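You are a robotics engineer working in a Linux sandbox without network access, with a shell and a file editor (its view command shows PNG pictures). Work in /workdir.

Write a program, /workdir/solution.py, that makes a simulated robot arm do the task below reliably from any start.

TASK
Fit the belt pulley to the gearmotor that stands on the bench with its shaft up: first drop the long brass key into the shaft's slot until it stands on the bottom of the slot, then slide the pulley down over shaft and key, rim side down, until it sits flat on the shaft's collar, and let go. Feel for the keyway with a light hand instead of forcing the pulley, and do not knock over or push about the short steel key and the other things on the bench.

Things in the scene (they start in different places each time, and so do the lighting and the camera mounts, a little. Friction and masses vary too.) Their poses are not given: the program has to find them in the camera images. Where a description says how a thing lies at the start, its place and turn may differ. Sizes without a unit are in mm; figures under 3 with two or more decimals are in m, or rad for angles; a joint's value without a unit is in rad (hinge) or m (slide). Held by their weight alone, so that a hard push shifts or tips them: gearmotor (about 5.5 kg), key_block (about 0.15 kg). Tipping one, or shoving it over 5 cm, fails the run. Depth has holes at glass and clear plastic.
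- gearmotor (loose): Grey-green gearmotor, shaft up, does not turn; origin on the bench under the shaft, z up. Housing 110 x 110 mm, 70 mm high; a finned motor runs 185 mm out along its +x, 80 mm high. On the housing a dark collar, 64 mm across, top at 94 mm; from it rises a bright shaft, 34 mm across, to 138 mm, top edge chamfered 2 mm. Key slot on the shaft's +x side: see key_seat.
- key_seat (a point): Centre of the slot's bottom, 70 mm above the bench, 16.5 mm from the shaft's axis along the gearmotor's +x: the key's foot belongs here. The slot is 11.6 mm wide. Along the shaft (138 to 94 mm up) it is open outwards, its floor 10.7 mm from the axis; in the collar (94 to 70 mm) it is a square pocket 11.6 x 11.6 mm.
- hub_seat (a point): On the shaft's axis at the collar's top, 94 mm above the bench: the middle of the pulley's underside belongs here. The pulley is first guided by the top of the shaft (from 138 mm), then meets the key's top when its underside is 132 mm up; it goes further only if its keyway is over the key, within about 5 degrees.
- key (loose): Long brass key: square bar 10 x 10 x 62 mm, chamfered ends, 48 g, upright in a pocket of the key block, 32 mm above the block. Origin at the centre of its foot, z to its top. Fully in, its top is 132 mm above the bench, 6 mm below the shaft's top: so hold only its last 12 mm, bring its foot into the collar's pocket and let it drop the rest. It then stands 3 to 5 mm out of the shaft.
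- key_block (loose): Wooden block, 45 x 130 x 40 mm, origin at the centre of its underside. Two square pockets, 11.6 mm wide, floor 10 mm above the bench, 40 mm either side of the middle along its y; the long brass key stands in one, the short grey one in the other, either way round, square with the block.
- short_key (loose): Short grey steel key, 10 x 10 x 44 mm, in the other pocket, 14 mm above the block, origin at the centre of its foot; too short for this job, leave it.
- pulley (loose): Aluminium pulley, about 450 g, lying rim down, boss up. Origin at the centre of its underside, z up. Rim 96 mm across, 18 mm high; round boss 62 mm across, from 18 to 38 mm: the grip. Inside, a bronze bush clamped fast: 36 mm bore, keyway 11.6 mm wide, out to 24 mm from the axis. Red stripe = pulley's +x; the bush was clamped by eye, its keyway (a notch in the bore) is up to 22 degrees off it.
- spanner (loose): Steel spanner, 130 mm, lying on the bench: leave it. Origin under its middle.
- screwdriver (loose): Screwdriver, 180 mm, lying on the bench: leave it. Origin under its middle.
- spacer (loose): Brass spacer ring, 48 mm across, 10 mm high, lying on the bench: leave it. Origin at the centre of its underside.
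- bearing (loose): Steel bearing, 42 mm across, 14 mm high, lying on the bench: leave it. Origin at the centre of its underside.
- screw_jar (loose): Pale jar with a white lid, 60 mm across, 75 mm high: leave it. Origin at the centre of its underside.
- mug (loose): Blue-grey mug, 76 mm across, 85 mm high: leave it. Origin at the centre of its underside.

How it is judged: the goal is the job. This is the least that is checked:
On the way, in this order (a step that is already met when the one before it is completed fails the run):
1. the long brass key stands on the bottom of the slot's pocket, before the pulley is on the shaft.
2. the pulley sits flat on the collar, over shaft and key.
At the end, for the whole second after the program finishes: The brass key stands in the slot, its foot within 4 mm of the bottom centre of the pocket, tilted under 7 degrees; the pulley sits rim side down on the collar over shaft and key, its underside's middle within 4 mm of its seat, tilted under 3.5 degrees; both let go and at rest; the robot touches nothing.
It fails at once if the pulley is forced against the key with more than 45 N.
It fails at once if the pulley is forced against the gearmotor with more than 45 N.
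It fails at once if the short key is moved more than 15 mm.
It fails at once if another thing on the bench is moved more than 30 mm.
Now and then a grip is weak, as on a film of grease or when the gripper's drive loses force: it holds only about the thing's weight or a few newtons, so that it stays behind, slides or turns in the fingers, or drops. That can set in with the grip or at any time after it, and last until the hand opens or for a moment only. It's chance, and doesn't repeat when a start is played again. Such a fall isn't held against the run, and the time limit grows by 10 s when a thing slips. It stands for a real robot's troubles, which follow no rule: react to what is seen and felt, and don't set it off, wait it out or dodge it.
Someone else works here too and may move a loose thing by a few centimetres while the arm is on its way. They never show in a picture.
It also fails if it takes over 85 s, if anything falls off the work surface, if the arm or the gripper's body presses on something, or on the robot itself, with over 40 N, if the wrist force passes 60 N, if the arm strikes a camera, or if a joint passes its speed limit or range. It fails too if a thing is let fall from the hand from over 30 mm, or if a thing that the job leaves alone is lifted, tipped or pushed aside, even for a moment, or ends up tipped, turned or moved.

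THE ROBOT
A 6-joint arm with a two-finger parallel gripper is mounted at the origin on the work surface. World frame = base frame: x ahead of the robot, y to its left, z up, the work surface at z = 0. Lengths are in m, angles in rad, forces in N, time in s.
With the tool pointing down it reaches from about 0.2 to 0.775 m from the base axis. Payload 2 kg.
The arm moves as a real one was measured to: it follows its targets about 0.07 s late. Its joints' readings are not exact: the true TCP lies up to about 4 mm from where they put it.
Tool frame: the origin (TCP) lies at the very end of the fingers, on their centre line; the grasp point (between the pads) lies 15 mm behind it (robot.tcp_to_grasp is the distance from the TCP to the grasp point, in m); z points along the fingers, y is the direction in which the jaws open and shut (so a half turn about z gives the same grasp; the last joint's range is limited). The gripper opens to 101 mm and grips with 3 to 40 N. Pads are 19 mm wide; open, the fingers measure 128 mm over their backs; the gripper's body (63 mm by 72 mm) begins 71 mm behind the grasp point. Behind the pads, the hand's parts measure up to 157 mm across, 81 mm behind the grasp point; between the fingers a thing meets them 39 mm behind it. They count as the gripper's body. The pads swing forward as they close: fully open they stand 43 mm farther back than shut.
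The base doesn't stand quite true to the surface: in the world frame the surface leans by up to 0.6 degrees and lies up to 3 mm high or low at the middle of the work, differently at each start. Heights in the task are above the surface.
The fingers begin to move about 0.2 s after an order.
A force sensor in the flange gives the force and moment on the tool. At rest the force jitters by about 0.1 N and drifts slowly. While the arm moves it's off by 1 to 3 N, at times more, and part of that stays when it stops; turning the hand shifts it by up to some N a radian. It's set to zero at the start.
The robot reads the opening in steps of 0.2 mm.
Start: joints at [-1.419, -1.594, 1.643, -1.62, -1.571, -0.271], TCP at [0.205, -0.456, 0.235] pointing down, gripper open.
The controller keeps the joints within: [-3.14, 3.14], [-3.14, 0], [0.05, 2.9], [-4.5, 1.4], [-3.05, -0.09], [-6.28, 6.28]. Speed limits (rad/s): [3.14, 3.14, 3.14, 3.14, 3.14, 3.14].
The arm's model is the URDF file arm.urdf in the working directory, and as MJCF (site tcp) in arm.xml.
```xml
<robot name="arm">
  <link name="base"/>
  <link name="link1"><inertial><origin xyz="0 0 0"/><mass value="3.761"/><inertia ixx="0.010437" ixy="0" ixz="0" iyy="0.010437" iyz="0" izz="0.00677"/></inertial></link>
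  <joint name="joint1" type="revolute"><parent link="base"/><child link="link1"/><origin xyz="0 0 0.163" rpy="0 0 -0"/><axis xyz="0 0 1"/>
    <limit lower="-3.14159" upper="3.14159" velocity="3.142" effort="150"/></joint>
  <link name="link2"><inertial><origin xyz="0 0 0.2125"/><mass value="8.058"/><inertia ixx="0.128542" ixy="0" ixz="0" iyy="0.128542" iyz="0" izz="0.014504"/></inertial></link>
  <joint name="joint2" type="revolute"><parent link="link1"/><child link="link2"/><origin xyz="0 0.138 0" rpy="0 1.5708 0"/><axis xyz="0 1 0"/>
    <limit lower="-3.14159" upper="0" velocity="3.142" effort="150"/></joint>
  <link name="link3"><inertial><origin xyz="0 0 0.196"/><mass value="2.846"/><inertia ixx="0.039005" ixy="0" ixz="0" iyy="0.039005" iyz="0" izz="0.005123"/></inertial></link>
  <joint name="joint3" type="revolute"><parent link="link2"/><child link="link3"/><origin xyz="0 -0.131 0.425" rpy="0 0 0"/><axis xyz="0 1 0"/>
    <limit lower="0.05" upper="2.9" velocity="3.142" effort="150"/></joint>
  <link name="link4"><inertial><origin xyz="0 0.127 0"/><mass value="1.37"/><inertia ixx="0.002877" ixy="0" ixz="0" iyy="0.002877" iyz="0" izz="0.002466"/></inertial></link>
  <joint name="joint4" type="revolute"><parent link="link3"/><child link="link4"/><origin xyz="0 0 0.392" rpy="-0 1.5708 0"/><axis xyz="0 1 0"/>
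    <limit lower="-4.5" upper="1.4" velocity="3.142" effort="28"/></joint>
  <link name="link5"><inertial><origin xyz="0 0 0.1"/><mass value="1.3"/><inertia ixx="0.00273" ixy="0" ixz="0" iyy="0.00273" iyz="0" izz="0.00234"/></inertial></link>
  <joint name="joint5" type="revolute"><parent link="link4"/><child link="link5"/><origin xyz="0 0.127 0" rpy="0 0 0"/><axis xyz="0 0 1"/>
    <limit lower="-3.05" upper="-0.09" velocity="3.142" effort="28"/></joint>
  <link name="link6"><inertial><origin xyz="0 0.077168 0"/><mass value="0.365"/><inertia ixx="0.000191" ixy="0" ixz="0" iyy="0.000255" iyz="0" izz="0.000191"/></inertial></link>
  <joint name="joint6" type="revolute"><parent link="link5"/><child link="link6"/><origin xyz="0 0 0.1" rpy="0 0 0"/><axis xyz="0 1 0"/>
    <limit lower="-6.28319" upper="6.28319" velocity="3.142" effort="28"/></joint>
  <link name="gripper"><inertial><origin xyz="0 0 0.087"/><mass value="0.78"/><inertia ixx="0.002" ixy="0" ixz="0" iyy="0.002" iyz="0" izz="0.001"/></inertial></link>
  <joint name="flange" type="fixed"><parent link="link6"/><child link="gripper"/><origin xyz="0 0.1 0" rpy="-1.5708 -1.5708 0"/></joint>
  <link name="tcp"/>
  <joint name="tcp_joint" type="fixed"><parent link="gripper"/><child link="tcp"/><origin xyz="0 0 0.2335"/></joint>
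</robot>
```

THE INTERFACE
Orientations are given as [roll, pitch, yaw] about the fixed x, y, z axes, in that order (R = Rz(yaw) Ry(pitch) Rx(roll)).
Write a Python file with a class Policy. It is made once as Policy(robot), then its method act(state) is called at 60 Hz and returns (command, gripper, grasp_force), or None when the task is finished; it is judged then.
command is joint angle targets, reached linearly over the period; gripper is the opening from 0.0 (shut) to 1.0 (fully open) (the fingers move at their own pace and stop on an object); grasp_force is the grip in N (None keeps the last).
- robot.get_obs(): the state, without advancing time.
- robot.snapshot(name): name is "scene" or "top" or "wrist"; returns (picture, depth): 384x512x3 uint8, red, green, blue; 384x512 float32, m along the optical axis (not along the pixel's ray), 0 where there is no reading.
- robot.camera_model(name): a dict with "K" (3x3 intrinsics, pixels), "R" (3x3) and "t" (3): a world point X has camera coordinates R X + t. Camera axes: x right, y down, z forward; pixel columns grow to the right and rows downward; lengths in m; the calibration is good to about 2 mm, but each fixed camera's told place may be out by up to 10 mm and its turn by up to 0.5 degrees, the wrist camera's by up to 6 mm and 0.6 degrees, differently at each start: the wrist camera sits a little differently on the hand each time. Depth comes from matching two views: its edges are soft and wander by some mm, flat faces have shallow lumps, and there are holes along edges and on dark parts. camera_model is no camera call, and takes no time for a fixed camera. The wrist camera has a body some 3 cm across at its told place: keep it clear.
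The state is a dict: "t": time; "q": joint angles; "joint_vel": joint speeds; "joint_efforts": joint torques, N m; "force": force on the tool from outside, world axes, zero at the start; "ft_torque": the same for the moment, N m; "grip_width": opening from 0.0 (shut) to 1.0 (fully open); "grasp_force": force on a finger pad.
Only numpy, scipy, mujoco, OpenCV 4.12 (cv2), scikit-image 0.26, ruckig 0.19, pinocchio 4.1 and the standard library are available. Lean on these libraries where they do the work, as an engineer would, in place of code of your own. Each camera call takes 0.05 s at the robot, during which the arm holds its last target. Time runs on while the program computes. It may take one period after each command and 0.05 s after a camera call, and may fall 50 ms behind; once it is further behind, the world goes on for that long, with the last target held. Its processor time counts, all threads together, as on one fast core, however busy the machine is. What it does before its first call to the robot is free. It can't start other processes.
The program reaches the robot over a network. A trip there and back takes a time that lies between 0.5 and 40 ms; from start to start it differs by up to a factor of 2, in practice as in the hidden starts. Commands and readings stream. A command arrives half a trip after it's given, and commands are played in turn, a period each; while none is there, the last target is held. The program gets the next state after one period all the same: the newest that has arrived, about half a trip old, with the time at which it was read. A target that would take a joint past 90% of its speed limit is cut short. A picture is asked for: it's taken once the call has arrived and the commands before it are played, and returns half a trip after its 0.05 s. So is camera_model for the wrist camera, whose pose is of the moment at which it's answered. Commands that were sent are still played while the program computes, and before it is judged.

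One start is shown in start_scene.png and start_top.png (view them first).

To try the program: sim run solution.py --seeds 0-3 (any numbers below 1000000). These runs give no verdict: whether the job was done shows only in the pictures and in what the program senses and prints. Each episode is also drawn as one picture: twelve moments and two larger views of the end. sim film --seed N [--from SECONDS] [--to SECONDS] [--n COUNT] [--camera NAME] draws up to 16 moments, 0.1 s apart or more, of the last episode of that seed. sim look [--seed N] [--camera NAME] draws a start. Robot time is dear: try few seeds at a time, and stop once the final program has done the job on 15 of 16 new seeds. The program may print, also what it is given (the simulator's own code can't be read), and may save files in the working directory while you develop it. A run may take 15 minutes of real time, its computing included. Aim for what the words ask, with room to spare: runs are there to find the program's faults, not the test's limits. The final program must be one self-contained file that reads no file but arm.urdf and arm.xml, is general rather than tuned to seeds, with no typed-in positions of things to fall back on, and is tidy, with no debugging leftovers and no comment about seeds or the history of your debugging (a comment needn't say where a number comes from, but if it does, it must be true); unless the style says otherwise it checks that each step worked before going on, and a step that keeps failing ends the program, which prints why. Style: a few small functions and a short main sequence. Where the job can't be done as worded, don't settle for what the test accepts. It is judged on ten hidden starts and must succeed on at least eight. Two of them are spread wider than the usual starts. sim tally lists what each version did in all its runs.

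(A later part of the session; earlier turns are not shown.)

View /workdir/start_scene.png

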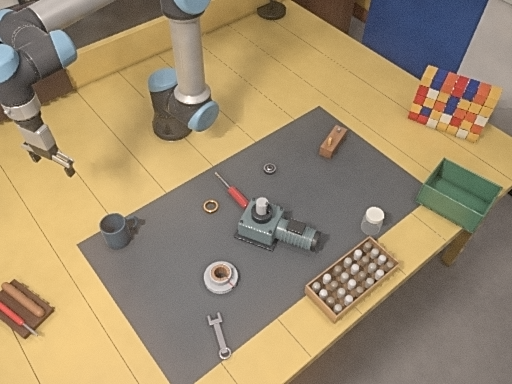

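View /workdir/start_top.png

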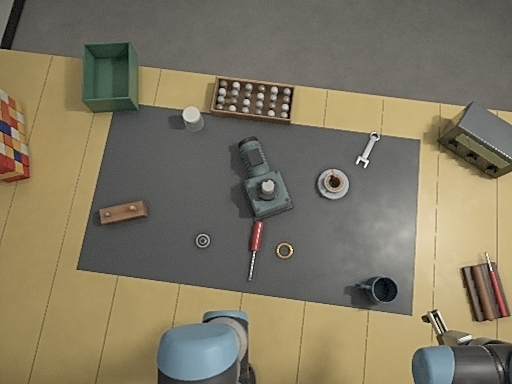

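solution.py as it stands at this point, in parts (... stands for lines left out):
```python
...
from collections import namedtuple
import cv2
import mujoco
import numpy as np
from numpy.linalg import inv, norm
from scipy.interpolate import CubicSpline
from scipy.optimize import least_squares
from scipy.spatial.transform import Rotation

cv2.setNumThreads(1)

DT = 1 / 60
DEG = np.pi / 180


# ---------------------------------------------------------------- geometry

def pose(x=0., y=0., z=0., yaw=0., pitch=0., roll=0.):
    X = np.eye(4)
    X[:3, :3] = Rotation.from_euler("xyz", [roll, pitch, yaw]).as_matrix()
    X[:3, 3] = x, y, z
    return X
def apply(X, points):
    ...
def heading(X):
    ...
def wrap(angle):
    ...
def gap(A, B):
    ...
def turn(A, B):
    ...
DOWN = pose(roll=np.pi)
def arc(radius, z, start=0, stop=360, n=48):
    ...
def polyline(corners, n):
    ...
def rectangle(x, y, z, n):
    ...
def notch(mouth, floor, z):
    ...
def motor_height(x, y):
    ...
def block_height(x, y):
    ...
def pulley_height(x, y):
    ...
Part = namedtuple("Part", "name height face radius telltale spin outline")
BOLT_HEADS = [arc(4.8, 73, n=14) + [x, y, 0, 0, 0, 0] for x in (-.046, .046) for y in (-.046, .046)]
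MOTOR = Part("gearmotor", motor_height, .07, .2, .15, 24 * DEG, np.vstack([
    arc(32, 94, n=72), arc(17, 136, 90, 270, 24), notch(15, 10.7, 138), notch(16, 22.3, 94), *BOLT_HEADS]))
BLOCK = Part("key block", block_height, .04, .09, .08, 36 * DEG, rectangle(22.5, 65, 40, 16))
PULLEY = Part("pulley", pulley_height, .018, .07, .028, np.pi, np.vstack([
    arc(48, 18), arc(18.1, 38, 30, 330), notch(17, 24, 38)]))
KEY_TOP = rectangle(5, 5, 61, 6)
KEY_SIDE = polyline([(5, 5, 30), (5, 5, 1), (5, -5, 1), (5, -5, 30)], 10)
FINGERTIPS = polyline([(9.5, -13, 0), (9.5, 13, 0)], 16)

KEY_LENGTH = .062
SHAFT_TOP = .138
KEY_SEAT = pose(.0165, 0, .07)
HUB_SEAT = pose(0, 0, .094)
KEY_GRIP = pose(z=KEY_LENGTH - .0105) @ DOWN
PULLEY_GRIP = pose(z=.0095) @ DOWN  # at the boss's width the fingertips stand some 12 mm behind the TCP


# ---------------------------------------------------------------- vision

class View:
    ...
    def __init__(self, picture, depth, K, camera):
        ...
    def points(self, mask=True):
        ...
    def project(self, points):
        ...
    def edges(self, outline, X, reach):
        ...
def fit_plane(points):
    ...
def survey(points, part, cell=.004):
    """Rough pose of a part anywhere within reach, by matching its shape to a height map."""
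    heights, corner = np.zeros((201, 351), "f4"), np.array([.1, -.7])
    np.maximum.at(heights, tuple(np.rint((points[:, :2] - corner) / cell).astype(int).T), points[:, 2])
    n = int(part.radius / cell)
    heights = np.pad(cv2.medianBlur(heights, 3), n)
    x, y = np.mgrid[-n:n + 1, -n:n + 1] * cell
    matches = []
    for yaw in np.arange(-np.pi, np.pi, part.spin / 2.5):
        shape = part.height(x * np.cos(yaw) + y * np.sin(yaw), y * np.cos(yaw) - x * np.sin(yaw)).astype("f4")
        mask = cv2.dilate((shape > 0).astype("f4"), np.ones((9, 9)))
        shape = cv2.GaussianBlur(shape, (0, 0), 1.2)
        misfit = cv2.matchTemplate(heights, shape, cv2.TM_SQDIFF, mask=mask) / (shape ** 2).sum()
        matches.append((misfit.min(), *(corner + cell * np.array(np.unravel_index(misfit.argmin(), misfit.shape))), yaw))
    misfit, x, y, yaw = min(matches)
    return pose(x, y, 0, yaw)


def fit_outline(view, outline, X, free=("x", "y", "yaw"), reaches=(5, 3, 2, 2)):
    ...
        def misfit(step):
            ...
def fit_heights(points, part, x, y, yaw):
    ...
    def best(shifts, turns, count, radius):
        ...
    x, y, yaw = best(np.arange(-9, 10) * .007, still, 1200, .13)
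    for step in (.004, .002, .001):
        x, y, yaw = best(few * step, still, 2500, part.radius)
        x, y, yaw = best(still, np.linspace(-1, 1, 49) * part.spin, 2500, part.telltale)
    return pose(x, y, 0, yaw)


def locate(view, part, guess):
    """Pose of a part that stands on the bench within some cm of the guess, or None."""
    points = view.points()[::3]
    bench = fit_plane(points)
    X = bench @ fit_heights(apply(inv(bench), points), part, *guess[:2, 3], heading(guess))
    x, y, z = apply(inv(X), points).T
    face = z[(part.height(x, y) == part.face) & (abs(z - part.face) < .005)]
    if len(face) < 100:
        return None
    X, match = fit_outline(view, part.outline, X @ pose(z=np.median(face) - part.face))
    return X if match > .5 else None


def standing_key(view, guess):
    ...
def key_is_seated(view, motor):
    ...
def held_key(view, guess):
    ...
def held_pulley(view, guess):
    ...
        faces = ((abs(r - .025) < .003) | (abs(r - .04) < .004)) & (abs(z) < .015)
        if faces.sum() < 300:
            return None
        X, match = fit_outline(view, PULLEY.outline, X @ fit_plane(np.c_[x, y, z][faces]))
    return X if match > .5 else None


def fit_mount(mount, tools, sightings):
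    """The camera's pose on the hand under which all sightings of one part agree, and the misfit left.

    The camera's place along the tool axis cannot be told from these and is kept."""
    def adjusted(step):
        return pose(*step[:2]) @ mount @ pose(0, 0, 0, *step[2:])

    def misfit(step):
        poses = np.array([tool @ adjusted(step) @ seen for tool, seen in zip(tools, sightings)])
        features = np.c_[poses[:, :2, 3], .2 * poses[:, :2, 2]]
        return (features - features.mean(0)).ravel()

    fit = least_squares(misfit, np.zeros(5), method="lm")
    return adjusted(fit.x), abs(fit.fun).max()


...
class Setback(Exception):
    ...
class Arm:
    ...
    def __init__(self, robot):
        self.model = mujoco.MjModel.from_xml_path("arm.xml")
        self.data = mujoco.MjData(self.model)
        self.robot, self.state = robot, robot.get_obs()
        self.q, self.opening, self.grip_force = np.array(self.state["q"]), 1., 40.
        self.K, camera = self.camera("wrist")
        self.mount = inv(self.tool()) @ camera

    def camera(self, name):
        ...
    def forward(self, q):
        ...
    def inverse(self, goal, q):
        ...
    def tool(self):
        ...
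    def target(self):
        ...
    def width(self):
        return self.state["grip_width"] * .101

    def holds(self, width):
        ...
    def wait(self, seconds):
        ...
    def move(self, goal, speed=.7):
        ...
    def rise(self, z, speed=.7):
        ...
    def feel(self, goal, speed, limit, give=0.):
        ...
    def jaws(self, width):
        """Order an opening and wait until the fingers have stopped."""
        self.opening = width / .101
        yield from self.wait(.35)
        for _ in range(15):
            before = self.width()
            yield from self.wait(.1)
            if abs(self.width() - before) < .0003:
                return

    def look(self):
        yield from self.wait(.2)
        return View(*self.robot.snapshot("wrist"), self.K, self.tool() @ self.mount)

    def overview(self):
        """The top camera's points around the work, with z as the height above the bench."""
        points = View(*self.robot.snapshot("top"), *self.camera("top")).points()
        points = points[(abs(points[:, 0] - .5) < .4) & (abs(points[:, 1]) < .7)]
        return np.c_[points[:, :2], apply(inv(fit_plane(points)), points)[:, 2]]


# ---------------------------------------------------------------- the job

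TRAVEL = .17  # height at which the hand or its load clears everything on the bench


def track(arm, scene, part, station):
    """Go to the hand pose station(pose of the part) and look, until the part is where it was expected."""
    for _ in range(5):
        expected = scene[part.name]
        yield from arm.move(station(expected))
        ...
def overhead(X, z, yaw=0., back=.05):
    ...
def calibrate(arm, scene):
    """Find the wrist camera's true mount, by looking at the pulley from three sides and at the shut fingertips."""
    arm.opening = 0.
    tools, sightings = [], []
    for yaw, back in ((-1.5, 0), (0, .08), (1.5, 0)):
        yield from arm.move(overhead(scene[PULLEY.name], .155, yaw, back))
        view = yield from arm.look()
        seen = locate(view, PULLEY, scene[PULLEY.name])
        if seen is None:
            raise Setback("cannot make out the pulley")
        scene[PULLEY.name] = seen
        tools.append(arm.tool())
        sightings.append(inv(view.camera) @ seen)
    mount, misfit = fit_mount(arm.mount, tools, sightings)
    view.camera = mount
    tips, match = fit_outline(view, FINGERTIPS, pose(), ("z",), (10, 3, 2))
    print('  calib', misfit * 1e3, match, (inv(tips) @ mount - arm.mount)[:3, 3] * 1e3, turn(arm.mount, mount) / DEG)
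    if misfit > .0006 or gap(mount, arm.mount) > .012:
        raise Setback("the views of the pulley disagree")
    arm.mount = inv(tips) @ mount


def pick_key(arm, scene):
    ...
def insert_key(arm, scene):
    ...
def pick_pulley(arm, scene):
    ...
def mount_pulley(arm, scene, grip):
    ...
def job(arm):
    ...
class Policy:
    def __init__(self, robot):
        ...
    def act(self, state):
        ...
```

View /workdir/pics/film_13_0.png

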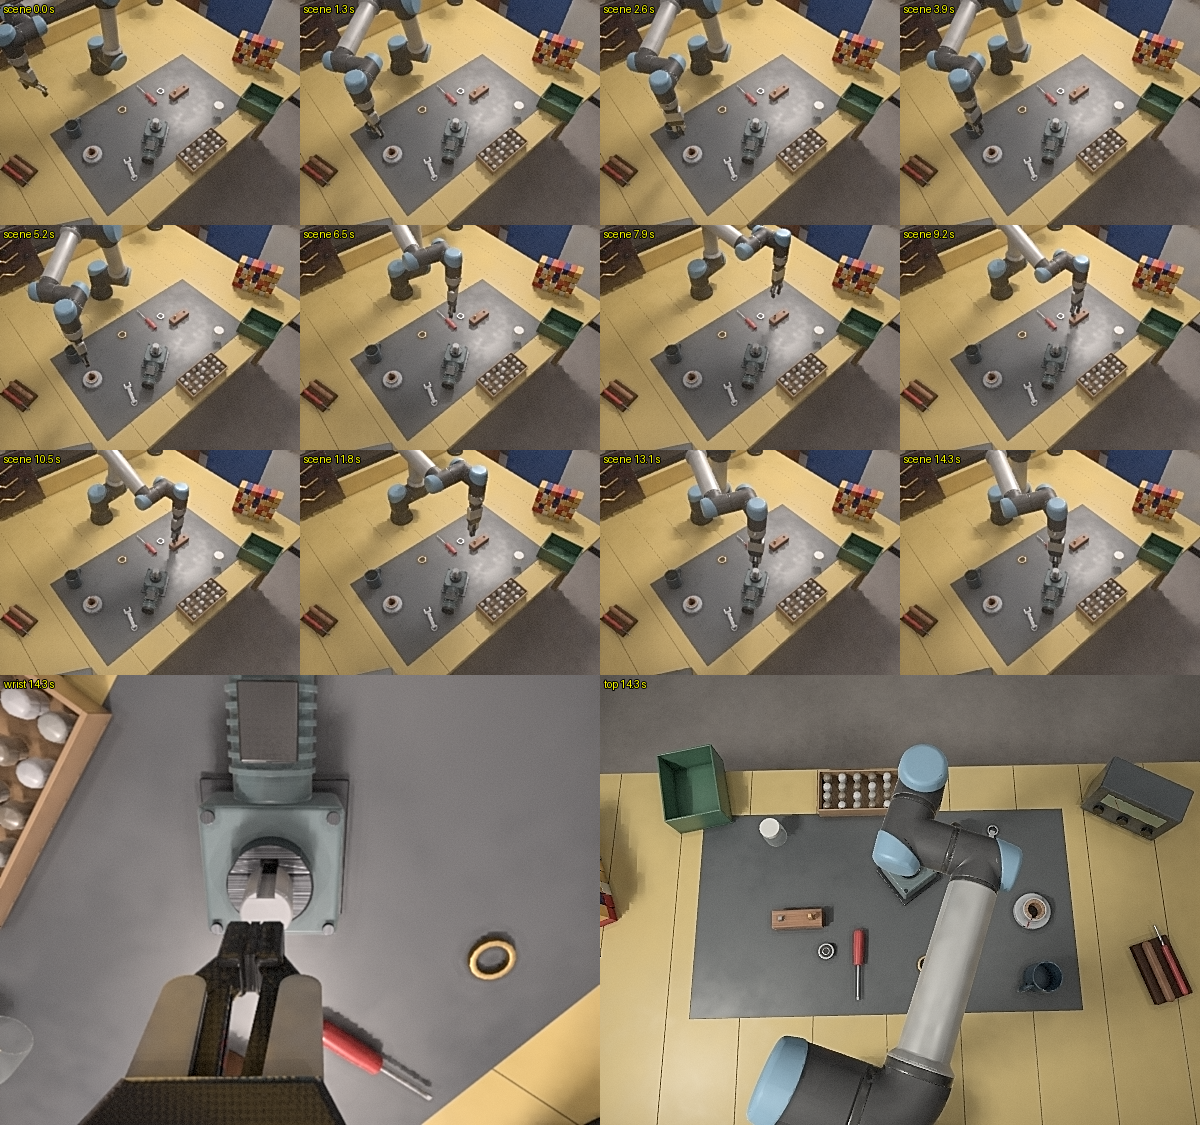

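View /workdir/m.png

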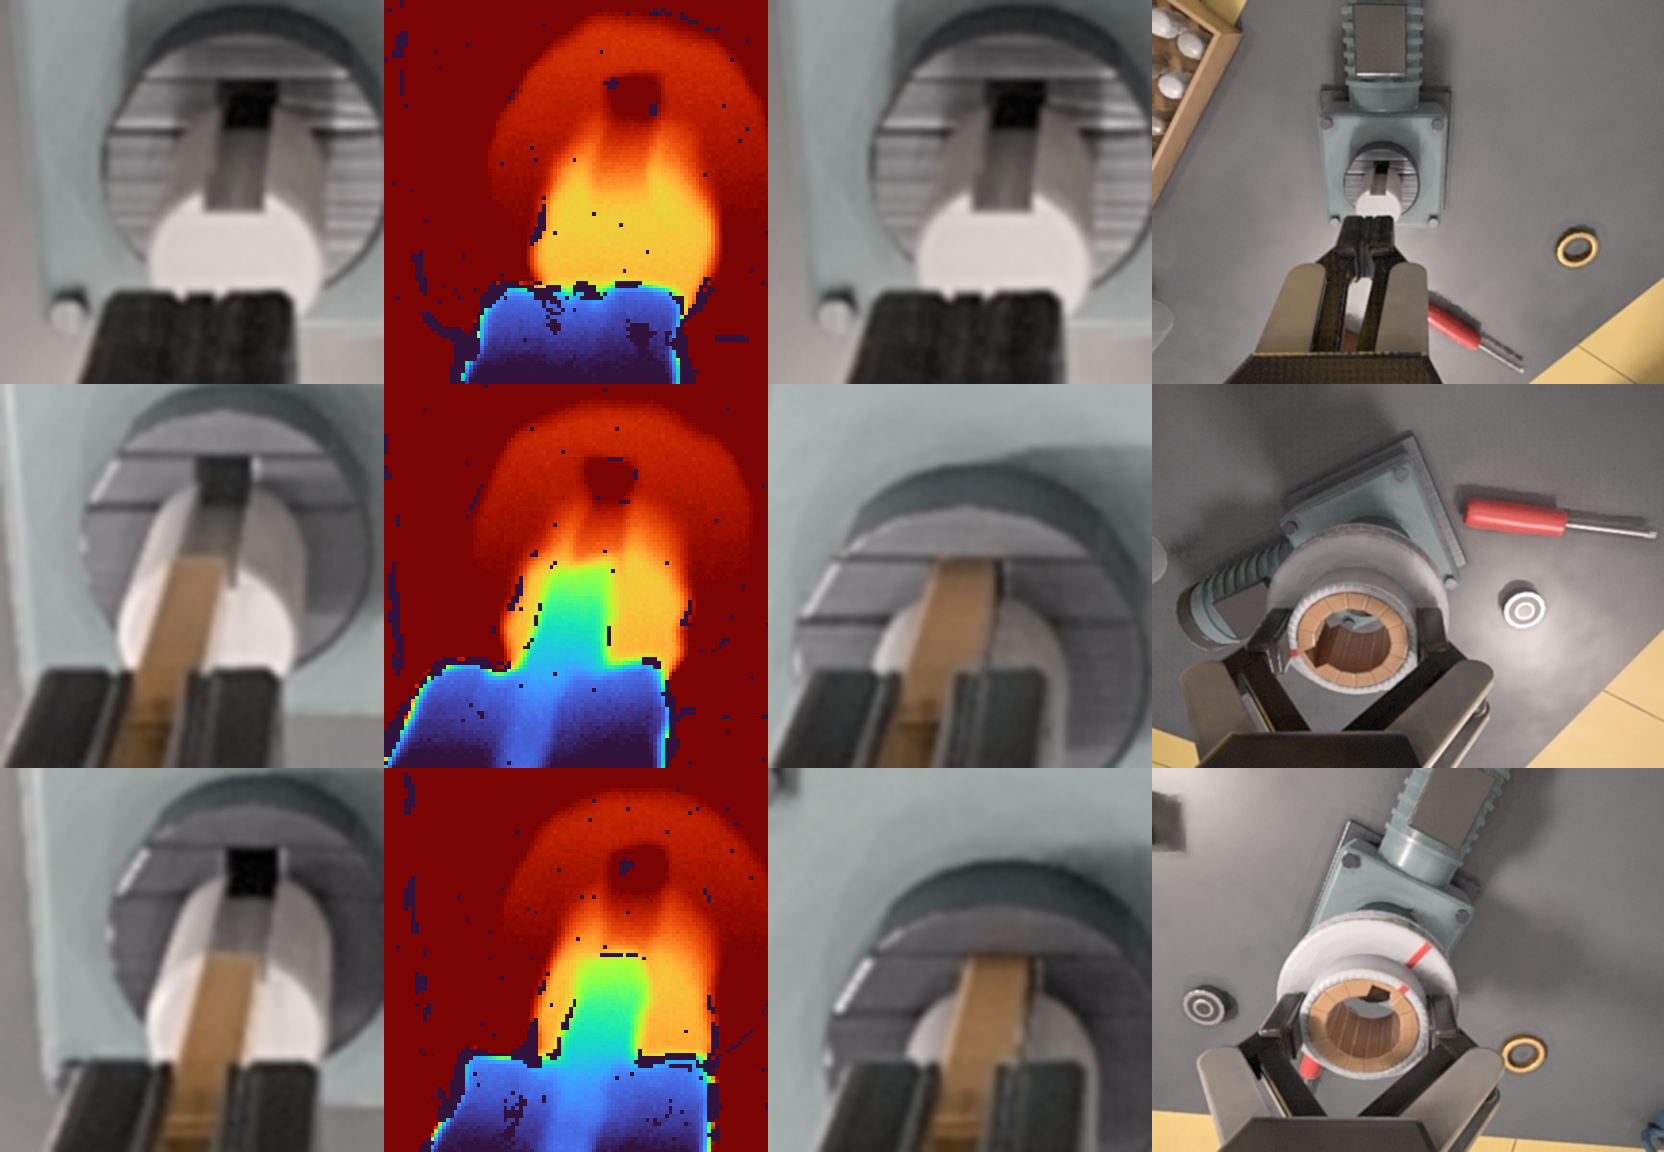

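```bash
cd /workdir; python -c "
import pickle,numpy as np,base
np.set_printoptions(precision=2,suppress=True)
L=pickle.load(open('d/r_16203192285.pkl','rb'))
for s,q,o in L['st'][::3]:
  if 10<s['t']<11.3:print('%.2f %.1f %.1f z%.1f'%(s['t'],s['grip_width']*101,s['grasp_force'],base.fk(s['q'])[0][2]*1e3),s['force'])"
python - <<'E'
s=open('solution.py').read()
def cut(a,b,new):
    global s
    i=s.index(a);j=s.index(b,i) if b else len(s);s=s[:i]+new+s[j:]
cut("KEY_TOP = ","FINGERTIPS","KEY_FOOT = polyline([(5, 5, 1), (5, -5, 1)], 10)\n")
cut("def locate(","def fit_mount",'''def fit_pulley(view, guess):
    """Full pose of the pulley, which may be tilted or off the bench, from a close guess. None if it is not there."""
    points, X = view.points()[::3], guess
    for _ in range(2):
        x, y, z = apply(inv(X), points).T
        r, z = np.hypot(x, y), z - pulley_height(x, y)
        faces = ((abs(r - .025) < .003) | (abs(r - .04) < .004)) & (abs(z) < .016)
        if faces.sum() < 150:
            return None
        X, match = fit_outline(view, PULLEY.outline, X @ fit_plane(np.c_[x, y, z][faces]))
    return X if match > .6 else None


def locate(view, part, guess):
    """Pose of a part that stands within some cm of the guess, or None."""
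    points = view.points()[::3]
    ground = fit_plane(points)
    if guess[2, 3] > .05:
        ground[:3, 3] = guess[:3, 3]
    start = inv(ground) @ guess
    X = ground @ fit_heights(apply(inv(ground), points), part, *start[:2, 3], heading(start))
    if part is PULLEY:
        return fit_pulley(view, X)
    x, y, z = apply(inv(X), points).T
    face = z[(part.height(x, y) == part.face) & (abs(z - part.face) < .005)]
    if len(face) < 100:
        return None
    X, match = fit_outline(view, part.outline, X @ pose(z=np.median(face) - part.face))
    return X if match > .5 else None


def key_stands(view, foot):
    """Whether the long key's top is seen where it would be if the key stood at this pose."""
    p = apply(inv(foot), view.points())
    top = p[(abs(p[:, 0] - .001) < .003) & (abs(p[:, 1]) < .003) & (abs(p[:, 2] - .05) < .025), 2]
    return len(top) > 15 and abs(np.percentile(top, 60) - KEY_LENGTH) < .003


def fit_held_key(view, guess):
    """Pose of the key in the hand, where it may have turned about the pads, or None.

    In the picture a key that has slid looks like one that has turned, so the depth has to bear a turn out."""
    pivot = KEY_LENGTH - .005
    x, y, z = apply(inv(guess), view.points()).T
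    side = (abs(x - .005) < .015) & (abs(y) < .0025) & (z > .008) & (z < .04)
    if side.sum() < 30:
        return None
    by_depth = np.median((x[side] - .005) * pivot / (pivot - z[side]))
    foot, _ = fit_outline(view, KEY_FOOT, guess @ pose(by_depth), ("x",))
    shift = np.median([0, by_depth, (inv(guess) @ foot)[0, 3]])
    print('  held key', by_depth * 1e3, (inv(guess) @ foot)[0, 3] * 1e3)
    return guess @ pose(shift, pitch=-shift / pivot)


def clear_grip(view, pulley, motor):
    """The hand's pose on the pulley that keeps the fingers off its neighbours and turns the wrist least."""
    p = apply(inv(pulley), view.points()[::7])
    x, y, _ = p[(norm(p[:, :2], axis=1) < .09) & (p[:, 2] > .045) & (p[:, 2] < .14)].T
    yaw = np.arange(-180, 180, 5) * DEG
    in_the_way = (abs(np.outer(np.cos(yaw), x) + np.outer(np.sin(yaw), y)) < .028).sum(1)
    cost = in_the_way + wrap(heading(pulley) + yaw) ** 2 + wrap(heading(motor) + yaw) ** 2
    return pose(yaw=yaw[cost.argmin()]) @ PULLEY_GRIP


''')
s=s.replace("    misfit, x, y, yaw = min(matches)","    _, x, y, yaw = min(matches)")
s=s.replace("        self.mount = inv(self.tool()) @ camera","        self.home = self.tool()\n        self.mount = inv(self.home) @ camera")
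s=s.replace("self.q, self.opening, self.grip_force = np.array(self.state[\"q\"]), 1., 40.","self.q, self.opening = np.array(self.state[\"q\"]), STROKE")
s=s.replace("self.opening = width / .101","self.opening = width").replace('"grip_width"] * .101','"grip_width"] * STROKE')
s=s.replace("DEG = np.pi / 180\n","DEG = np.pi / 180\nSTROKE = .101\nGRIP_FORCE = 40.\n")
s=s.replace('''    def look(self):''','''    def grasp(self, goal, width):
        """Come down gently on the goal and close on a thing of the given width."""
        yield from self.move(goal @ pose(z=-.015))
        if (yield from self.feel(goal, .025, 8)) > .001:
            raise Setback("the fingers met something on the way down")
        yield from self.jaws(width - .01)
        if not self.holds(width) or self.state["grasp_force"] < GRIP_FORCE / 3:
            yield from self.jaws(width + .015)
            raise Setback("the fingers got no firm hold")

    def look(self):''')
cut("TRAVEL = ",None,'''TRAVEL = .17  # height at which the empty hand clears everything on the bench


def overhead(X, yaw=0., back=.04, z=TRAVEL):
    """Hand pose from which the wrist camera looks down on X."""
    return pose(*X[:2, 3], max(z, X[2, 3] + .07), yaw) @ pose(-back) @ DOWN


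def track(arm, scene, part, station):
    """Go to the hand pose station(the part's pose) and look, until the part is where it was expected."""
    misses = 0
    for _ in range(6):
        expected = scene[part.name]
        yield from arm.move(station(expected))
        view = yield from arm.look()
        seen = locate(view, part, expected)
        if seen is None:
            misses += 1
            if misses == 3:
                break
            continue
        scene[part.name] = seen
        if gap(seen, expected) < .002:
            return view, seen
    raise Setback(f"cannot make out the {part.name}")


def find(arm, scene, part):
    """Look down on a part. If it has gone, clear the top camera's view and search the bench for it."""
    yield from arm.rise(max(TRAVEL, scene[PULLEY.name][2, 3] + .07))
    try:
        return (yield from track(arm, scene, part, lambda X: overhead(X, back=.015)))
    except Setback:
        yield from arm.rise(arm.home[2, 3])
        yield from arm.move(arm.home)
        scene[part.name] = survey(arm.overview(), part)
        return (yield from track(arm, scene, part, lambda X: overhead(X, back=.015)))


def calibrate(arm, scene):
    """Find the wrist camera's true mount, by looking at the key block from three sides and at the shut fingertips."""
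    arm.opening = 0.
    _, block = yield from find(arm, scene, BLOCK)
    tools, sightings = [], []
    for yaw, back in ((1.5, 0), (0, .08), (-1.5, 0)):
        yield from arm.move(overhead(block, yaw, back, .16))
        view = yield from arm.look()
        seen = locate(view, BLOCK, block)
        if seen is None:
            raise Setback("cannot make out the key block")
        tools.append(arm.tool())
        sightings.append(inv(view.camera) @ seen)
    mount, misfit = fit_mount(arm.mount, tools, sightings)
    view.camera = mount
    tips, match = fit_outline(view, FINGERTIPS, pose(), ("z",), (10, 3, 2))
    print('  calib', misfit * 1e3, match, (inv(tips) @ mount - arm.mount)[:3, 3] * 1e3, turn(arm.mount, mount) / DEG)
    if misfit > .0005 or match < .5 or gap(inv(tips) @ mount, arm.mount) > .012:
        raise Setback("the calibration views disagree")
    arm.mount = inv(tips) @ mount


def pick_key(arm, scene):
    """Draw the long key out of the block by its top."""
    arm.opening = .026
    view, block = yield from find(arm, scene, BLOCK)
    facing = np.pi * (abs(heading(block)) > np.pi / 2)
    pockets = [pose(0, y, .01, facing) for y in (-.04, .04)]
    pocket = next((P for P in pockets if key_stands(view, block @ P)), None)
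    if pocket is None:
        raise Setback("the long key is not in the block")
    _, block = yield from track(arm, scene, BLOCK, lambda X: X @ pocket @ pose(z=.03) @ KEY_GRIP)
    yield from arm.grasp(block @ pocket @ KEY_GRIP, KEY_WIDTH)
    yield from arm.move(block @ pocket @ pose(z=.035) @ KEY_GRIP, .12)
    if not arm.holds(KEY_WIDTH):
        raise Setback("the key stayed behind")


def lower_key(arm, scene):
    """Lower the key along the slot until its foot is in the pocket, and let it drop the rest."""
    yield from arm.rise(.205)
    for nudge in (0, .0007, -.0007):
        view, motor = yield from track(arm, scene, MOTOR, lambda X: X @ KEY_SEAT @ pose(z=.08) @ KEY_GRIP)
        key = fit_held_key(view, arm.tool() @ inv(KEY_GRIP))
        if not arm.holds(KEY_WIDTH):
            return
        if key is None:
            raise Setback("cannot make out the key in the hand")
        grip = inv(key) @ arm.tool()
        yield from arm.move(motor @ KEY_SEAT @ pose(nudge, 0, .078) @ grip)
        if (yield from arm.feel(motor @ KEY_SEAT @ pose(nudge, 0, .0185) @ grip, .025, 6, .0005)) < .002:
            yield from arm.jaws(.025)
            return
    raise Setback("the key does not enter the pocket")


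def fit_key(arm, scene):
    if not arm.holds(KEY_WIDTH):
        yield from pick_key(arm, scene)
    yield from lower_key(arm, scene)
    yield from arm.rise(.15)
    view, motor = yield from track(arm, scene, MOTOR, lambda X: overhead(X, heading(X)))
    if not key_stands(view, motor @ KEY_SEAT):
        raise Setback("the key does not stand on the bottom of the slot")


def pick_pulley(arm, scene):
    """Take the pulley by its boss and see that it comes up with the hand."""
    arm.opening = .08
    view, pulley = yield from find(arm, scene, PULLEY)
    grip = scene["grip"] = clear_grip(view, pulley, scene[MOTOR.name])
    yield from arm.move(overhead(pulley, heading(pulley @ grip), 0))
    _, pulley = yield from track(arm, scene, PULLEY, lambda X: X @ pose(z=.035) @ grip)
    yield from arm.grasp(pulley @ grip, BOSS_WIDTH)
    yield from arm.move(pose(z=.02) @ pulley @ grip, .1)
    held = fit_pulley((yield from arm.look()), arm.tool() @ inv(grip))
    if held is None or gap(held @ grip, arm.tool()) > .003:
        if arm.holds(BOSS_WIDTH):
            yield from arm.feel(pulley @ grip, .015, 6)
        yield from arm.jaws(.08)
        raise Setback("the pulley slid in the fingers")


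def aim_pulley(arm, scene):
    """Bring the pulley just over the shaft, its keyway over the key. Returns the gearmotor's pose and the grip."""
    grip, motor = scene["grip"], scene[MOTOR.name]
    yield from arm.rise(TRAVEL)
    yield from arm.move(motor @ pose(z=.16) @ grip)
    view = yield from arm.look()
    seen = locate(view, MOTOR, motor)
    if seen is None or gap(seen, motor) > .0015:
        # The pulley hides the shaft from here, so step back to measure it afresh.
        view, motor = yield from track(arm, scene, MOTOR, lambda X: X @ pose(z=.16) @ grip @ pose(-.07))
    held = fit_pulley(view, arm.tool() @ inv(grip))
    if held is not None and arm.holds(BOSS_WIDTH):
        grip = inv(held) @ arm.tool()
    yield from arm.move(motor @ pose(z=SHAFT_TOP + .004) @ grip)
    return motor, grip


def lower_pulley(arm, motor, grip):
    """Feel the pulley onto the shaft, twist it while it rests on the key, and press it lightly onto the collar."""
    def height():
        return (inv(motor) @ arm.target() @ inv(grip))[2, 3]

    def shifted(dz, twist=0.):
        return arm.target() @ inv(grip) @ pose(z=dz, yaw=twist * DEG) @ grip

    yield from arm.feel(shifted(.126 - height()), .007, 8, .0005)
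    for twist in np.diff([0, 5, -5, 10, -10, 15, -15, 20, -20]):
        if not (.127 < height() < .134 and arm.holds(BOSS_WIDTH)):
            break
        yield from arm.move(shifted(.002))
        yield from arm.move(shifted(0, twist))
        yield from arm.feel(shifted(.126 - height()), .007, 8, .0005)
    for start, stop, speed in ((.127, .098, .02), (.099, .09, .005)):
        if height() < start and arm.holds(BOSS_WIDTH):
            yield from arm.feel(shifted(stop - height()), speed, 8, .0005)
    if height() > .099 and arm.holds(BOSS_WIDTH):
        yield from arm.feel(shifted(.145 - height()), .03, 20, .0005)
        raise Setback("the pulley does not slide down")


def fit_hub(arm, scene):
    if not arm.holds(BOSS_WIDTH):
        yield from pick_pulley(arm, scene)
    motor, grip = yield from aim_pulley(arm, scene)
    if arm.holds(BOSS_WIDTH):
        yield from lower_pulley(arm, motor, grip)
    yield from arm.jaws(.08)
    yield from arm.rise(.2)
    view = yield from arm.look()
    sightings = (locate(view, PULLEY, motor @ pose(z=z)) for z in (.094, .132, .113))
    pulley = next((X for X in sightings if X is not None), None)
    if pulley is None:
        raise Setback("the pulley is not on the shaft")
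    scene[PULLEY.name] = pulley
    print('  final', sh(inv(motor) @ pulley))
    if gap(pulley, motor @ HUB_SEAT) > .003 or pulley[:3, 2] @ motor[:3, 2] < np.cos(2 * DEG):
        raise Setback("the pulley does not sit flat on the collar")


def job(arm):
    points = arm.overview()
    scene = {part.name: survey(points, part) for part in (MOTOR, BLOCK, PULLEY)}
    for step in (calibrate, fit_key, fit_hub):
        for _ in range(TRIES):
            try:
                yield from step(arm, scene)
                break
            except Setback as reason:
                print(f"{arm.state['t']:.1f} s, {step.__name__}: {reason}")
        else:
            print(f"Giving up: {step.__name__} failed {TRIES} times.")
            return
    print("The key and the pulley are fitted.")


class Policy:
    def __init__(self, robot):
        self.arm = Arm(robot)
        self.steps = job(self.arm)

    def act(self, state):
        self.arm.state = state
        for _ in self.steps:
            return self.arm.q, self.arm.opening / STROKE, GRIP_FORCE
        return None
''')
s=s.replace("KEY_LENGTH = .062\n","KEY_LENGTH = .062\nKEY_WIDTH = .01\nBOSS_WIDTH = .062\n").replace("TRAVEL = .17","TRIES = 4\nTRAVEL = .17")
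s=s.replace("def fit_key(","def install_key(").replace("def fit_hub(","def install_pulley(").replace("fit_key, fit_hub","install_key, install_pulley")
s=s.replace('''    if held is not None and arm.holds(BOSS_WIDTH):
        grip = inv(held) @ arm.tool()
    yield from arm.move(motor @ pose(z=SHAFT_TOP + .004) @ grip)
''','''    if arm.holds(BOSS_WIDTH):
        if held is None:
            raise Setback("cannot make out the pulley in the hand")
        grip = inv(held) @ arm.tool()
        yield from arm.move(motor @ pose(z=SHAFT_TOP + .004) @ grip)
''')
open('solution.py','w').write(s)
E
cat solution.py hooks.py > dev.py; sim run dev.py --seeds 3-6
```

```text
10.02 29.2 0.0 z65.2 [-7.02 -2.98  0.86]
10.07 23.0 0.0 z65.1 [-6.72 -3.02  0.78]
10.12 16.9 0.0 z65.2 [-6.43 -2.89  0.79]
10.17 10.5 0.2 z65.2 [-6.96 -2.68  0.92]
10.22 7.5 35.0 z65.5 [-7.56 -3.    4.57]
10.27 7.5 35.0 z65.5 [-7.32 -2.76  4.44]
10.32 7.5 34.9 z65.5 [-7.32 -3.14  4.48]
10.37 7.5 35.1 z65.5 [-7.15 -2.83  4.17]
10.42 9.4 7.2 z65.4 [-6.87 -2.81 -0.32]
10.47 9.7 4.4 z65.6 [-5.98 -1.99 -1.06]
10.52 9.7 4.1 z67.0 [-6.76 -2.31 -1.74]
10.57 9.7 3.5 z70.0 [-6.24 -3.06 -1.3 ]
10.62 9.4 3.6 z74.4 [-6.61 -2.74 -1.27]
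10.67 2.2 0.0 z80.0 [-5.67 -2.63  0.17]
10.72 0.0 0.0 z85.8 [-6.77 -2.94  1.35]
10.77 0.0 0.0 z91.2 [-7.12 -2.53  0.02]
10.82 -0.0 0.0 z95.6 [-6.78 -3.22  0.41]
10.87 -0.0 0.0 z98.6 [-7.16 -2.51  0.24]
10.92 -0.0 0.0 z99.9 [-6.1  -2.19 -0.69]
10.97 -0.0 0.0 z100.4 [-6.19 -2.08 -1.65]
11.02 -0.0 0.0 z101.8 [-6.23 -2.78 -2.63]
11.07 -0.0 0.0 z106.8 [-6.68 -2.28 -3.93]
11.12 -0.0 0.0 z117.0 [-7.59 -3.27 -3.42]
11.17 -0.0 0.0 z132.1 [-7.94 -2.32 -2.5 ]
11.22 -0.0 0.0 z150.1 [-8.12 -1.77 -2.9 ]
11.27 -0.0 0.0 z168.5 [-7.36 -2.24  0.83]
seed 3: ran (34.51 s, 0.49 s of it while the program computed)
  peaks (forces smoothed over 0.04 s; joint_speed as a share of its limit): {'wrist_N': 11.24, 'joint_speed': 0.72}; upsets: ['gearmotor was moved 25 mm at 1.6 s']
  printed:
    d/r_16531280459.pkl
    2.9 v0 key block [ 522.97  281.63   -0.15   -0.49    0.58 -176.53] 0.98
    3.3 v1 key block [ 522.8   281.59   -0.15   -0.48    0.59 -176.22] 1.00
    4.8 v2 key block [ 523.49  279.61   -0.03   -0.1     0.35 -176.41] 0.69
    6.4 v3 key block [ 523.63  280.59   -0.56   -0.47    0.63 -176.04] 0.91
    7.9 v4 key block [ 525.77  280.26   -0.06   -0.25    0.96 -176.17] 0.94
      calib 0.35760514742821936 0.8125 [ 0.11 -1.1   1.6 ] [-0.3   0.09 -0.3 ]
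    9.5 v5 key block [ 523.33  280.31   -2.04   -0.18    0.65 -175.88] 0.84
    10.0 v6 key block [ 523.38  280.04   -2.01   -0.19    0.65 -175.89] 0.75
    10.7 v7 key block [ 523.96  280.69   -1.36   -0.18    0.57 -175.86] 0.84
    11.8 feel left 0.0 peak [1.28 0.89 2.18] end [-0.35 -0.25  1.15] w 25.9
    14.8 v8 gearmotor [522.75 -89.52  -3.16   0.5   -0.49 -29.89] 0.81
    15.4 v9 gearmotor [522.66 -89.34  -3.26   0.51  -0.5  -30.35] 0.80
      held key -1.3221523154819523 -0.9676179747600822
    18.2 feel left 0.0 peak [2.13 2.23 1.74] end [-0.81 -1.15  1.27] w 7.5
    19.6 v10 gearmotor [523.08 -90.02  -3.28   0.53  -0.52 -30.57] 0.77
    20.8 v11 pulley [ 509.29 -275.     -3.66    0.09    0.06  -52.28] 0.93
    21.3 v12 pulley [ 509.56 -274.98   -3.75    0.57   -0.21  -52.05] 0.96
    22.6 v13 pulley [ 509.87 -275.33   -2.77    0.4    -0.02  -52.2 ] 0.93
    23.7 feel left 0.0 peak [0.95 1.02 1.74] end [-0.24  0.19  0.98] w 80.1
    26.4 v15 gearmotor [522.66 -89.66  -3.05   0.46  -0.45 -30.4 ] 0.84
    29.1 feel left 0.0 peak [0.81 1.29 2.5 ] end [0.53 0.2  2.33] w 60.3
    30.6 feel left 0.0 peak [1.1  1.37 1.28] end [0.01 0.07 0.19] w 60.3
    31.8 feel left 4.9 peak [1.86 1.02 9.63] end [-1.23  0.5   8.16] w 60.3
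    33.1 v16 pulley [ 521.03  -89.96   91.16   -0.09    0.32 -174.79] 0.68
      final [  -0.95   -0.12   94.45    0.04   -0.41 -144.22]
    The key and the pulley are fitted.
seed 4: ran (43.07 s, 0.45 s of it while the program computed)
  peaks (forces smoothed over 0.04 s; joint_speed as a share of its limit): {'wrist_N': 8.59, 'joint_speed': 0.72}
  printed:
    d/r_16531221237.pkl
    3.0 v0 key block [525.37 356.33  -1.84  -0.01  -0.39 161.93] 0.75
    3.5 v1 key block [525.27 356.29  -1.87  -0.    -0.38 162.05] 0.75
    5.0 v2 key block [526.38 353.39  -1.62   0.3   -0.41 162.12] 0.67
    6.6 v3 key block [527.85 354.85  -2.3   -0.03  -0.36 162.09] 1.00
    8.0 v4 key block [527.69 355.19  -1.67  -0.02  -0.09 162.11] 0.68
      calib 0.8498561139870242 0.6875 [-0.02 -0.59 -4.86] [-0.2   0.09 -0.03]
    8.0 s, calibrate: the calibration views disagree
    9.7 v5 key block [525.2  356.28  -1.83  -0.01  -0.38 161.93] 0.75
    11.2 v6 key block [526.39 353.36  -1.72   0.29  -0.41 162.17] 0.67
    12.8 v7 key block [527.87 354.82  -2.26  -0.03  -0.36 162.11] 1.00
    14.2 v8 key block [529.96 354.44  -1.65  -0.01  -0.08 162.33] 0.79
      calib 0.10553909852006882 0.8125 [ 0.2  -0.27 -5.34] [-0.2   0.08 -0.54]
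    15.9 v9 key block [527.94 353.99   3.3    0.16  -0.23 162.78] 0.75
    16.3 v10 key block [525.81 354.44   3.26   0.16  -0.25 162.5 ] 0.75
    16.8 v11 key block [525.75 354.57   3.26   0.16  -0.24 162.61] 0.75
    17.5 v12 key block [526.21 354.51   3.65   0.18  -0.28 162.63] 0.78
    18.6 feel left 0.0 peak [1.83 1.23 1.75] end [ 0.07 -0.43  0.85] w 25.9
    21.6 v13 gearmotor [534.58 -43.78   3.57  -0.09   0.25  -6.37] 0.82
    22.0 v14 gearmotor [534.38 -43.8    3.57  -0.09   0.26  -5.78] 0.76
      held key 2.710716877328785 2.529378837721974
    24.9 feel left 0.0 peak [1.97 1.13 1.33] end [-1.    0.    0.09] w 7.2
    26.2 v15 gearmotor [535.14 -43.88   3.49  -0.09   0.22  -6.27] 0.72
    27.5 v16 pulley [ 564.03 -337.15    4.56   -0.31   -0.48 -154.01] 1.00
    28.0 v17 pulley [ 564.08 -337.14    4.53   -0.16   -0.56 -154.29] 0.99
    29.9 v18 pulley [ 564.59 -337.4     5.     -0.14   -0.17 -154.36] 0.99
    31.0 feel left 0.0 peak [1.6  0.83 2.52] end [-1.6  -0.83  1.88] w 80.1
    34.8 v20 gearmotor [535.7  -44.33   3.68  -0.16   0.21  -5.22] 0.78
    37.5 feel left 0.0 peak [1.08 1.1  2.4 ] end [0.5  0.36 1.31] w 60.3
    39.1 feel left 0.0 peak [1.54 1.37 1.82] end [0.57 0.24 1.68] w 60.3
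    40.5 feel left 4.1 peak [2.71 0.83 9.84] end [-1.15  0.41  8.01] w 60.3
    41.7 v21 pulley [ 535.08  -43.87   97.84   -0.33   -0.47 -106.99] 0.78
      final [  -0.43   -0.15   94.35   -0.13   -0.33 -100.73]
    The key and the pulley are fitted.
seed 5: ran (34.71 s, 0.45 s of it while the program computed)
  peaks (forces smoothed over 0.04 s; joint_speed as a share of its limit): {'wrist_N': 7.85, 'joint_speed': 0.73}
  printed:
    d/r_16531390049.pkl
    3.1 v0 key block [435.96 384.53  -0.6    0.51  -0.09 -13.27] 1.00
    3.6 v1 key block [435.89 384.55  -0.5    0.5   -0.08 -13.2 ] 0.95
    5.1 v2 key block [433.3  388.94  -0.41   0.68  -0.02 -13.06] 0.98
    6.7 v3 key block [436.15 383.35  -0.61   0.53  -0.09 -13.31] 0.98
    8.1 v4 key block [432.36 381.67  -0.44   0.42   0.05 -12.58] 0.85
      calib 0.031160095607829508 0.875 [-2.56 -1.84 -3.24] [ 0.06 -0.12 -1.09]
    9.8 v5 key block [432.29 385.26   2.95   0.54   0.05 -12.18] 0.98
    10.2 v6 key block [432.27 385.17   2.85   0.53   0.04 -12.25] 0.97
    11.0 v7 key block [432.61 385.39   3.11   0.56   0.03 -11.92] 0.86
    12.1 feel left 0.0 peak [1.89 1.26 2.99] end [ 0.12 -0.31  1.5 ] w 25.9
    14.9 v8 gearmotor [546.49 -26.8   -0.65   0.54   0.04 -11.47] 0.88
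    15.5 v9 gearmotor [546.43 -26.64  -0.62   0.54   0.06 -11.73] 0.95
      held key -0.9086210961311383 -0.20601907690220855
    18.3 feel left 0.0 peak [1.41 1.91 1.79] end [-0.31 -0.16  0.58] w 7.2
    19.6 v10 gearmotor [546.91 -26.66  -0.78   0.55   0.03 -11.84] 0.81
    20.9 v11 pulley [ 633.36 -263.76   -2.02    0.22    0.69  -69.83] 1.00
    21.4 v12 pulley [ 633.41 -263.67   -2.04    0.16    0.37  -70.  ] 0.99
    22.6 v13 pulley [ 633.71 -264.06   -1.46   -0.02    0.62  -70.23] 0.97
    23.7 feel left 0.0 peak [0.95 1.11 2.65] end [-0.54 -1.11  1.37] w 80.1
    26.5 v15 gearmotor [547.33 -27.09  -0.59   0.48   0.02 -12.06] 0.74
    29.2 feel left 0.0 peak [1.38 1.1  2.9 ] end [ 0.6  -0.3   2.26] w 60.3
    30.8 feel left 0.0 peak [1.57 1.22 0.95] end [-0.32 -0.2  -0.59] w 60.3
    32.1 feel left 4.3 peak [2.28 0.44 9.66] end [-1.88  0.13  9.49] w 60.3
    33.3 v16 pulley [ 546.37  -27.44   93.55   -0.28   -0.11 -159.05] 0.72
      final [  -0.42    0.03   94.33    0.2    -0.38 -147.22]
    The key and the pulley are fitted.
seed 6: ran (34.39 s, 0.51 s of it while the program computed)
  peaks (forces smoothed over 0.04 s; joint_speed as a share of its limit): {'wrist_N': 6.89, 'joint_speed': 0.72}
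  printed:
    d/r_16531374359.pkl
    2.9 v0 key block [670.9  211.53   8.15  -0.12  -0.6  150.92] 1.00
    3.4 v1 key block [670.87 211.58   8.23  -0.12  -0.61 150.92] 1.00
    4.9 v2 key block [671.08 211.07   8.25   0.32  -0.55 150.75] 0.94
    6.4 v3 key block [670.75 210.78   7.7   -0.14  -0.6  150.8 ] 1.00
    7.9 v4 key block [671.46 211.82   8.27  -0.19  -0.28 150.87] 1.00
      calib 0.14786220712172832 0.9375 [-0.15 -2.23  4.41] [-0.25  0.14 -0.61]
    9.6 v5 key block [671.32 211.46   3.53   0.03  -0.38 151.51] 1.00
    10.0 v6 key block [671.3  211.34   3.57   0.04  -0.37 151.55] 1.00
    10.9 v7 key block [671.66 211.26   3.39   0.03  -0.38 151.65] 1.00
    11.9 feel left 0.0 peak [1.08 1.31 2.1 ] end [-0.49  0.04  1.12] w 25.9
    14.5 v8 gearmotor [524.85 -30.56   3.19   0.09   0.31  -7.37] 0.86
    15.0 v9 gearmotor [524.96 -30.42   3.27   0.08   0.3   -7.46] 0.85
      held key -1.558144756791511 -0.6903017738342232
    17.8 feel left 0.0 peak [1.15 1.51 1.55] end [ 0.67 -0.47  0.37] w 7.2
    19.1 v10 gearmotor [525.54 -30.78   2.98   0.08   0.29  -7.35] 0.79
    20.5 v11 pulley [ 576.69 -354.52    3.08    0.01    0.43  -61.09] 0.99
    20.9 v12 pulley [ 576.69 -354.44    3.2    -0.25    0.31  -61.29] 0.99
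    22.0 v13 pulley [ 576.94 -354.87    3.12   -0.3     0.15  -61.25] 0.96
    23.1 feel left 0.0 peak [1.15 1.38 2.15] end [ 0.78 -0.05  1.05] w 80.1
    26.0 v15 gearmotor [525.27 -30.82   3.17   0.08   0.3   -7.07] 0.80
    28.7 feel left 0.0 peak [1.03 1.09 3.57] end [ 0.03 -0.83  1.43] w 60.3
    30.3 feel left 0.0 peak [1.56 1.81 1.45] end [-0.46  0.13  0.62] w 60.3
    31.7 feel left 3.8 peak [ 2.38  1.81 10.36] end [-0.66  1.05  6.63] w 60.3
    33.0 v16 pulley [ 525.51  -30.88   97.16   -0.14   -0.24 -146.35] 0.68
      final [  -0.49    0.04   94.18    0.11   -0.08 -139.  ]
    The key and the pulley are fitted.
seed 3 drawn, picture: /workdir/pics/film_17_3.png
seed 4 drawn, picture: /workdir/pics/film_17_4.png
seed 5 drawn, picture: /workdir/pics/film_17_5.png
seed 6 drawn, picture: /workdir/pics/film_17_6.png
4 run
```

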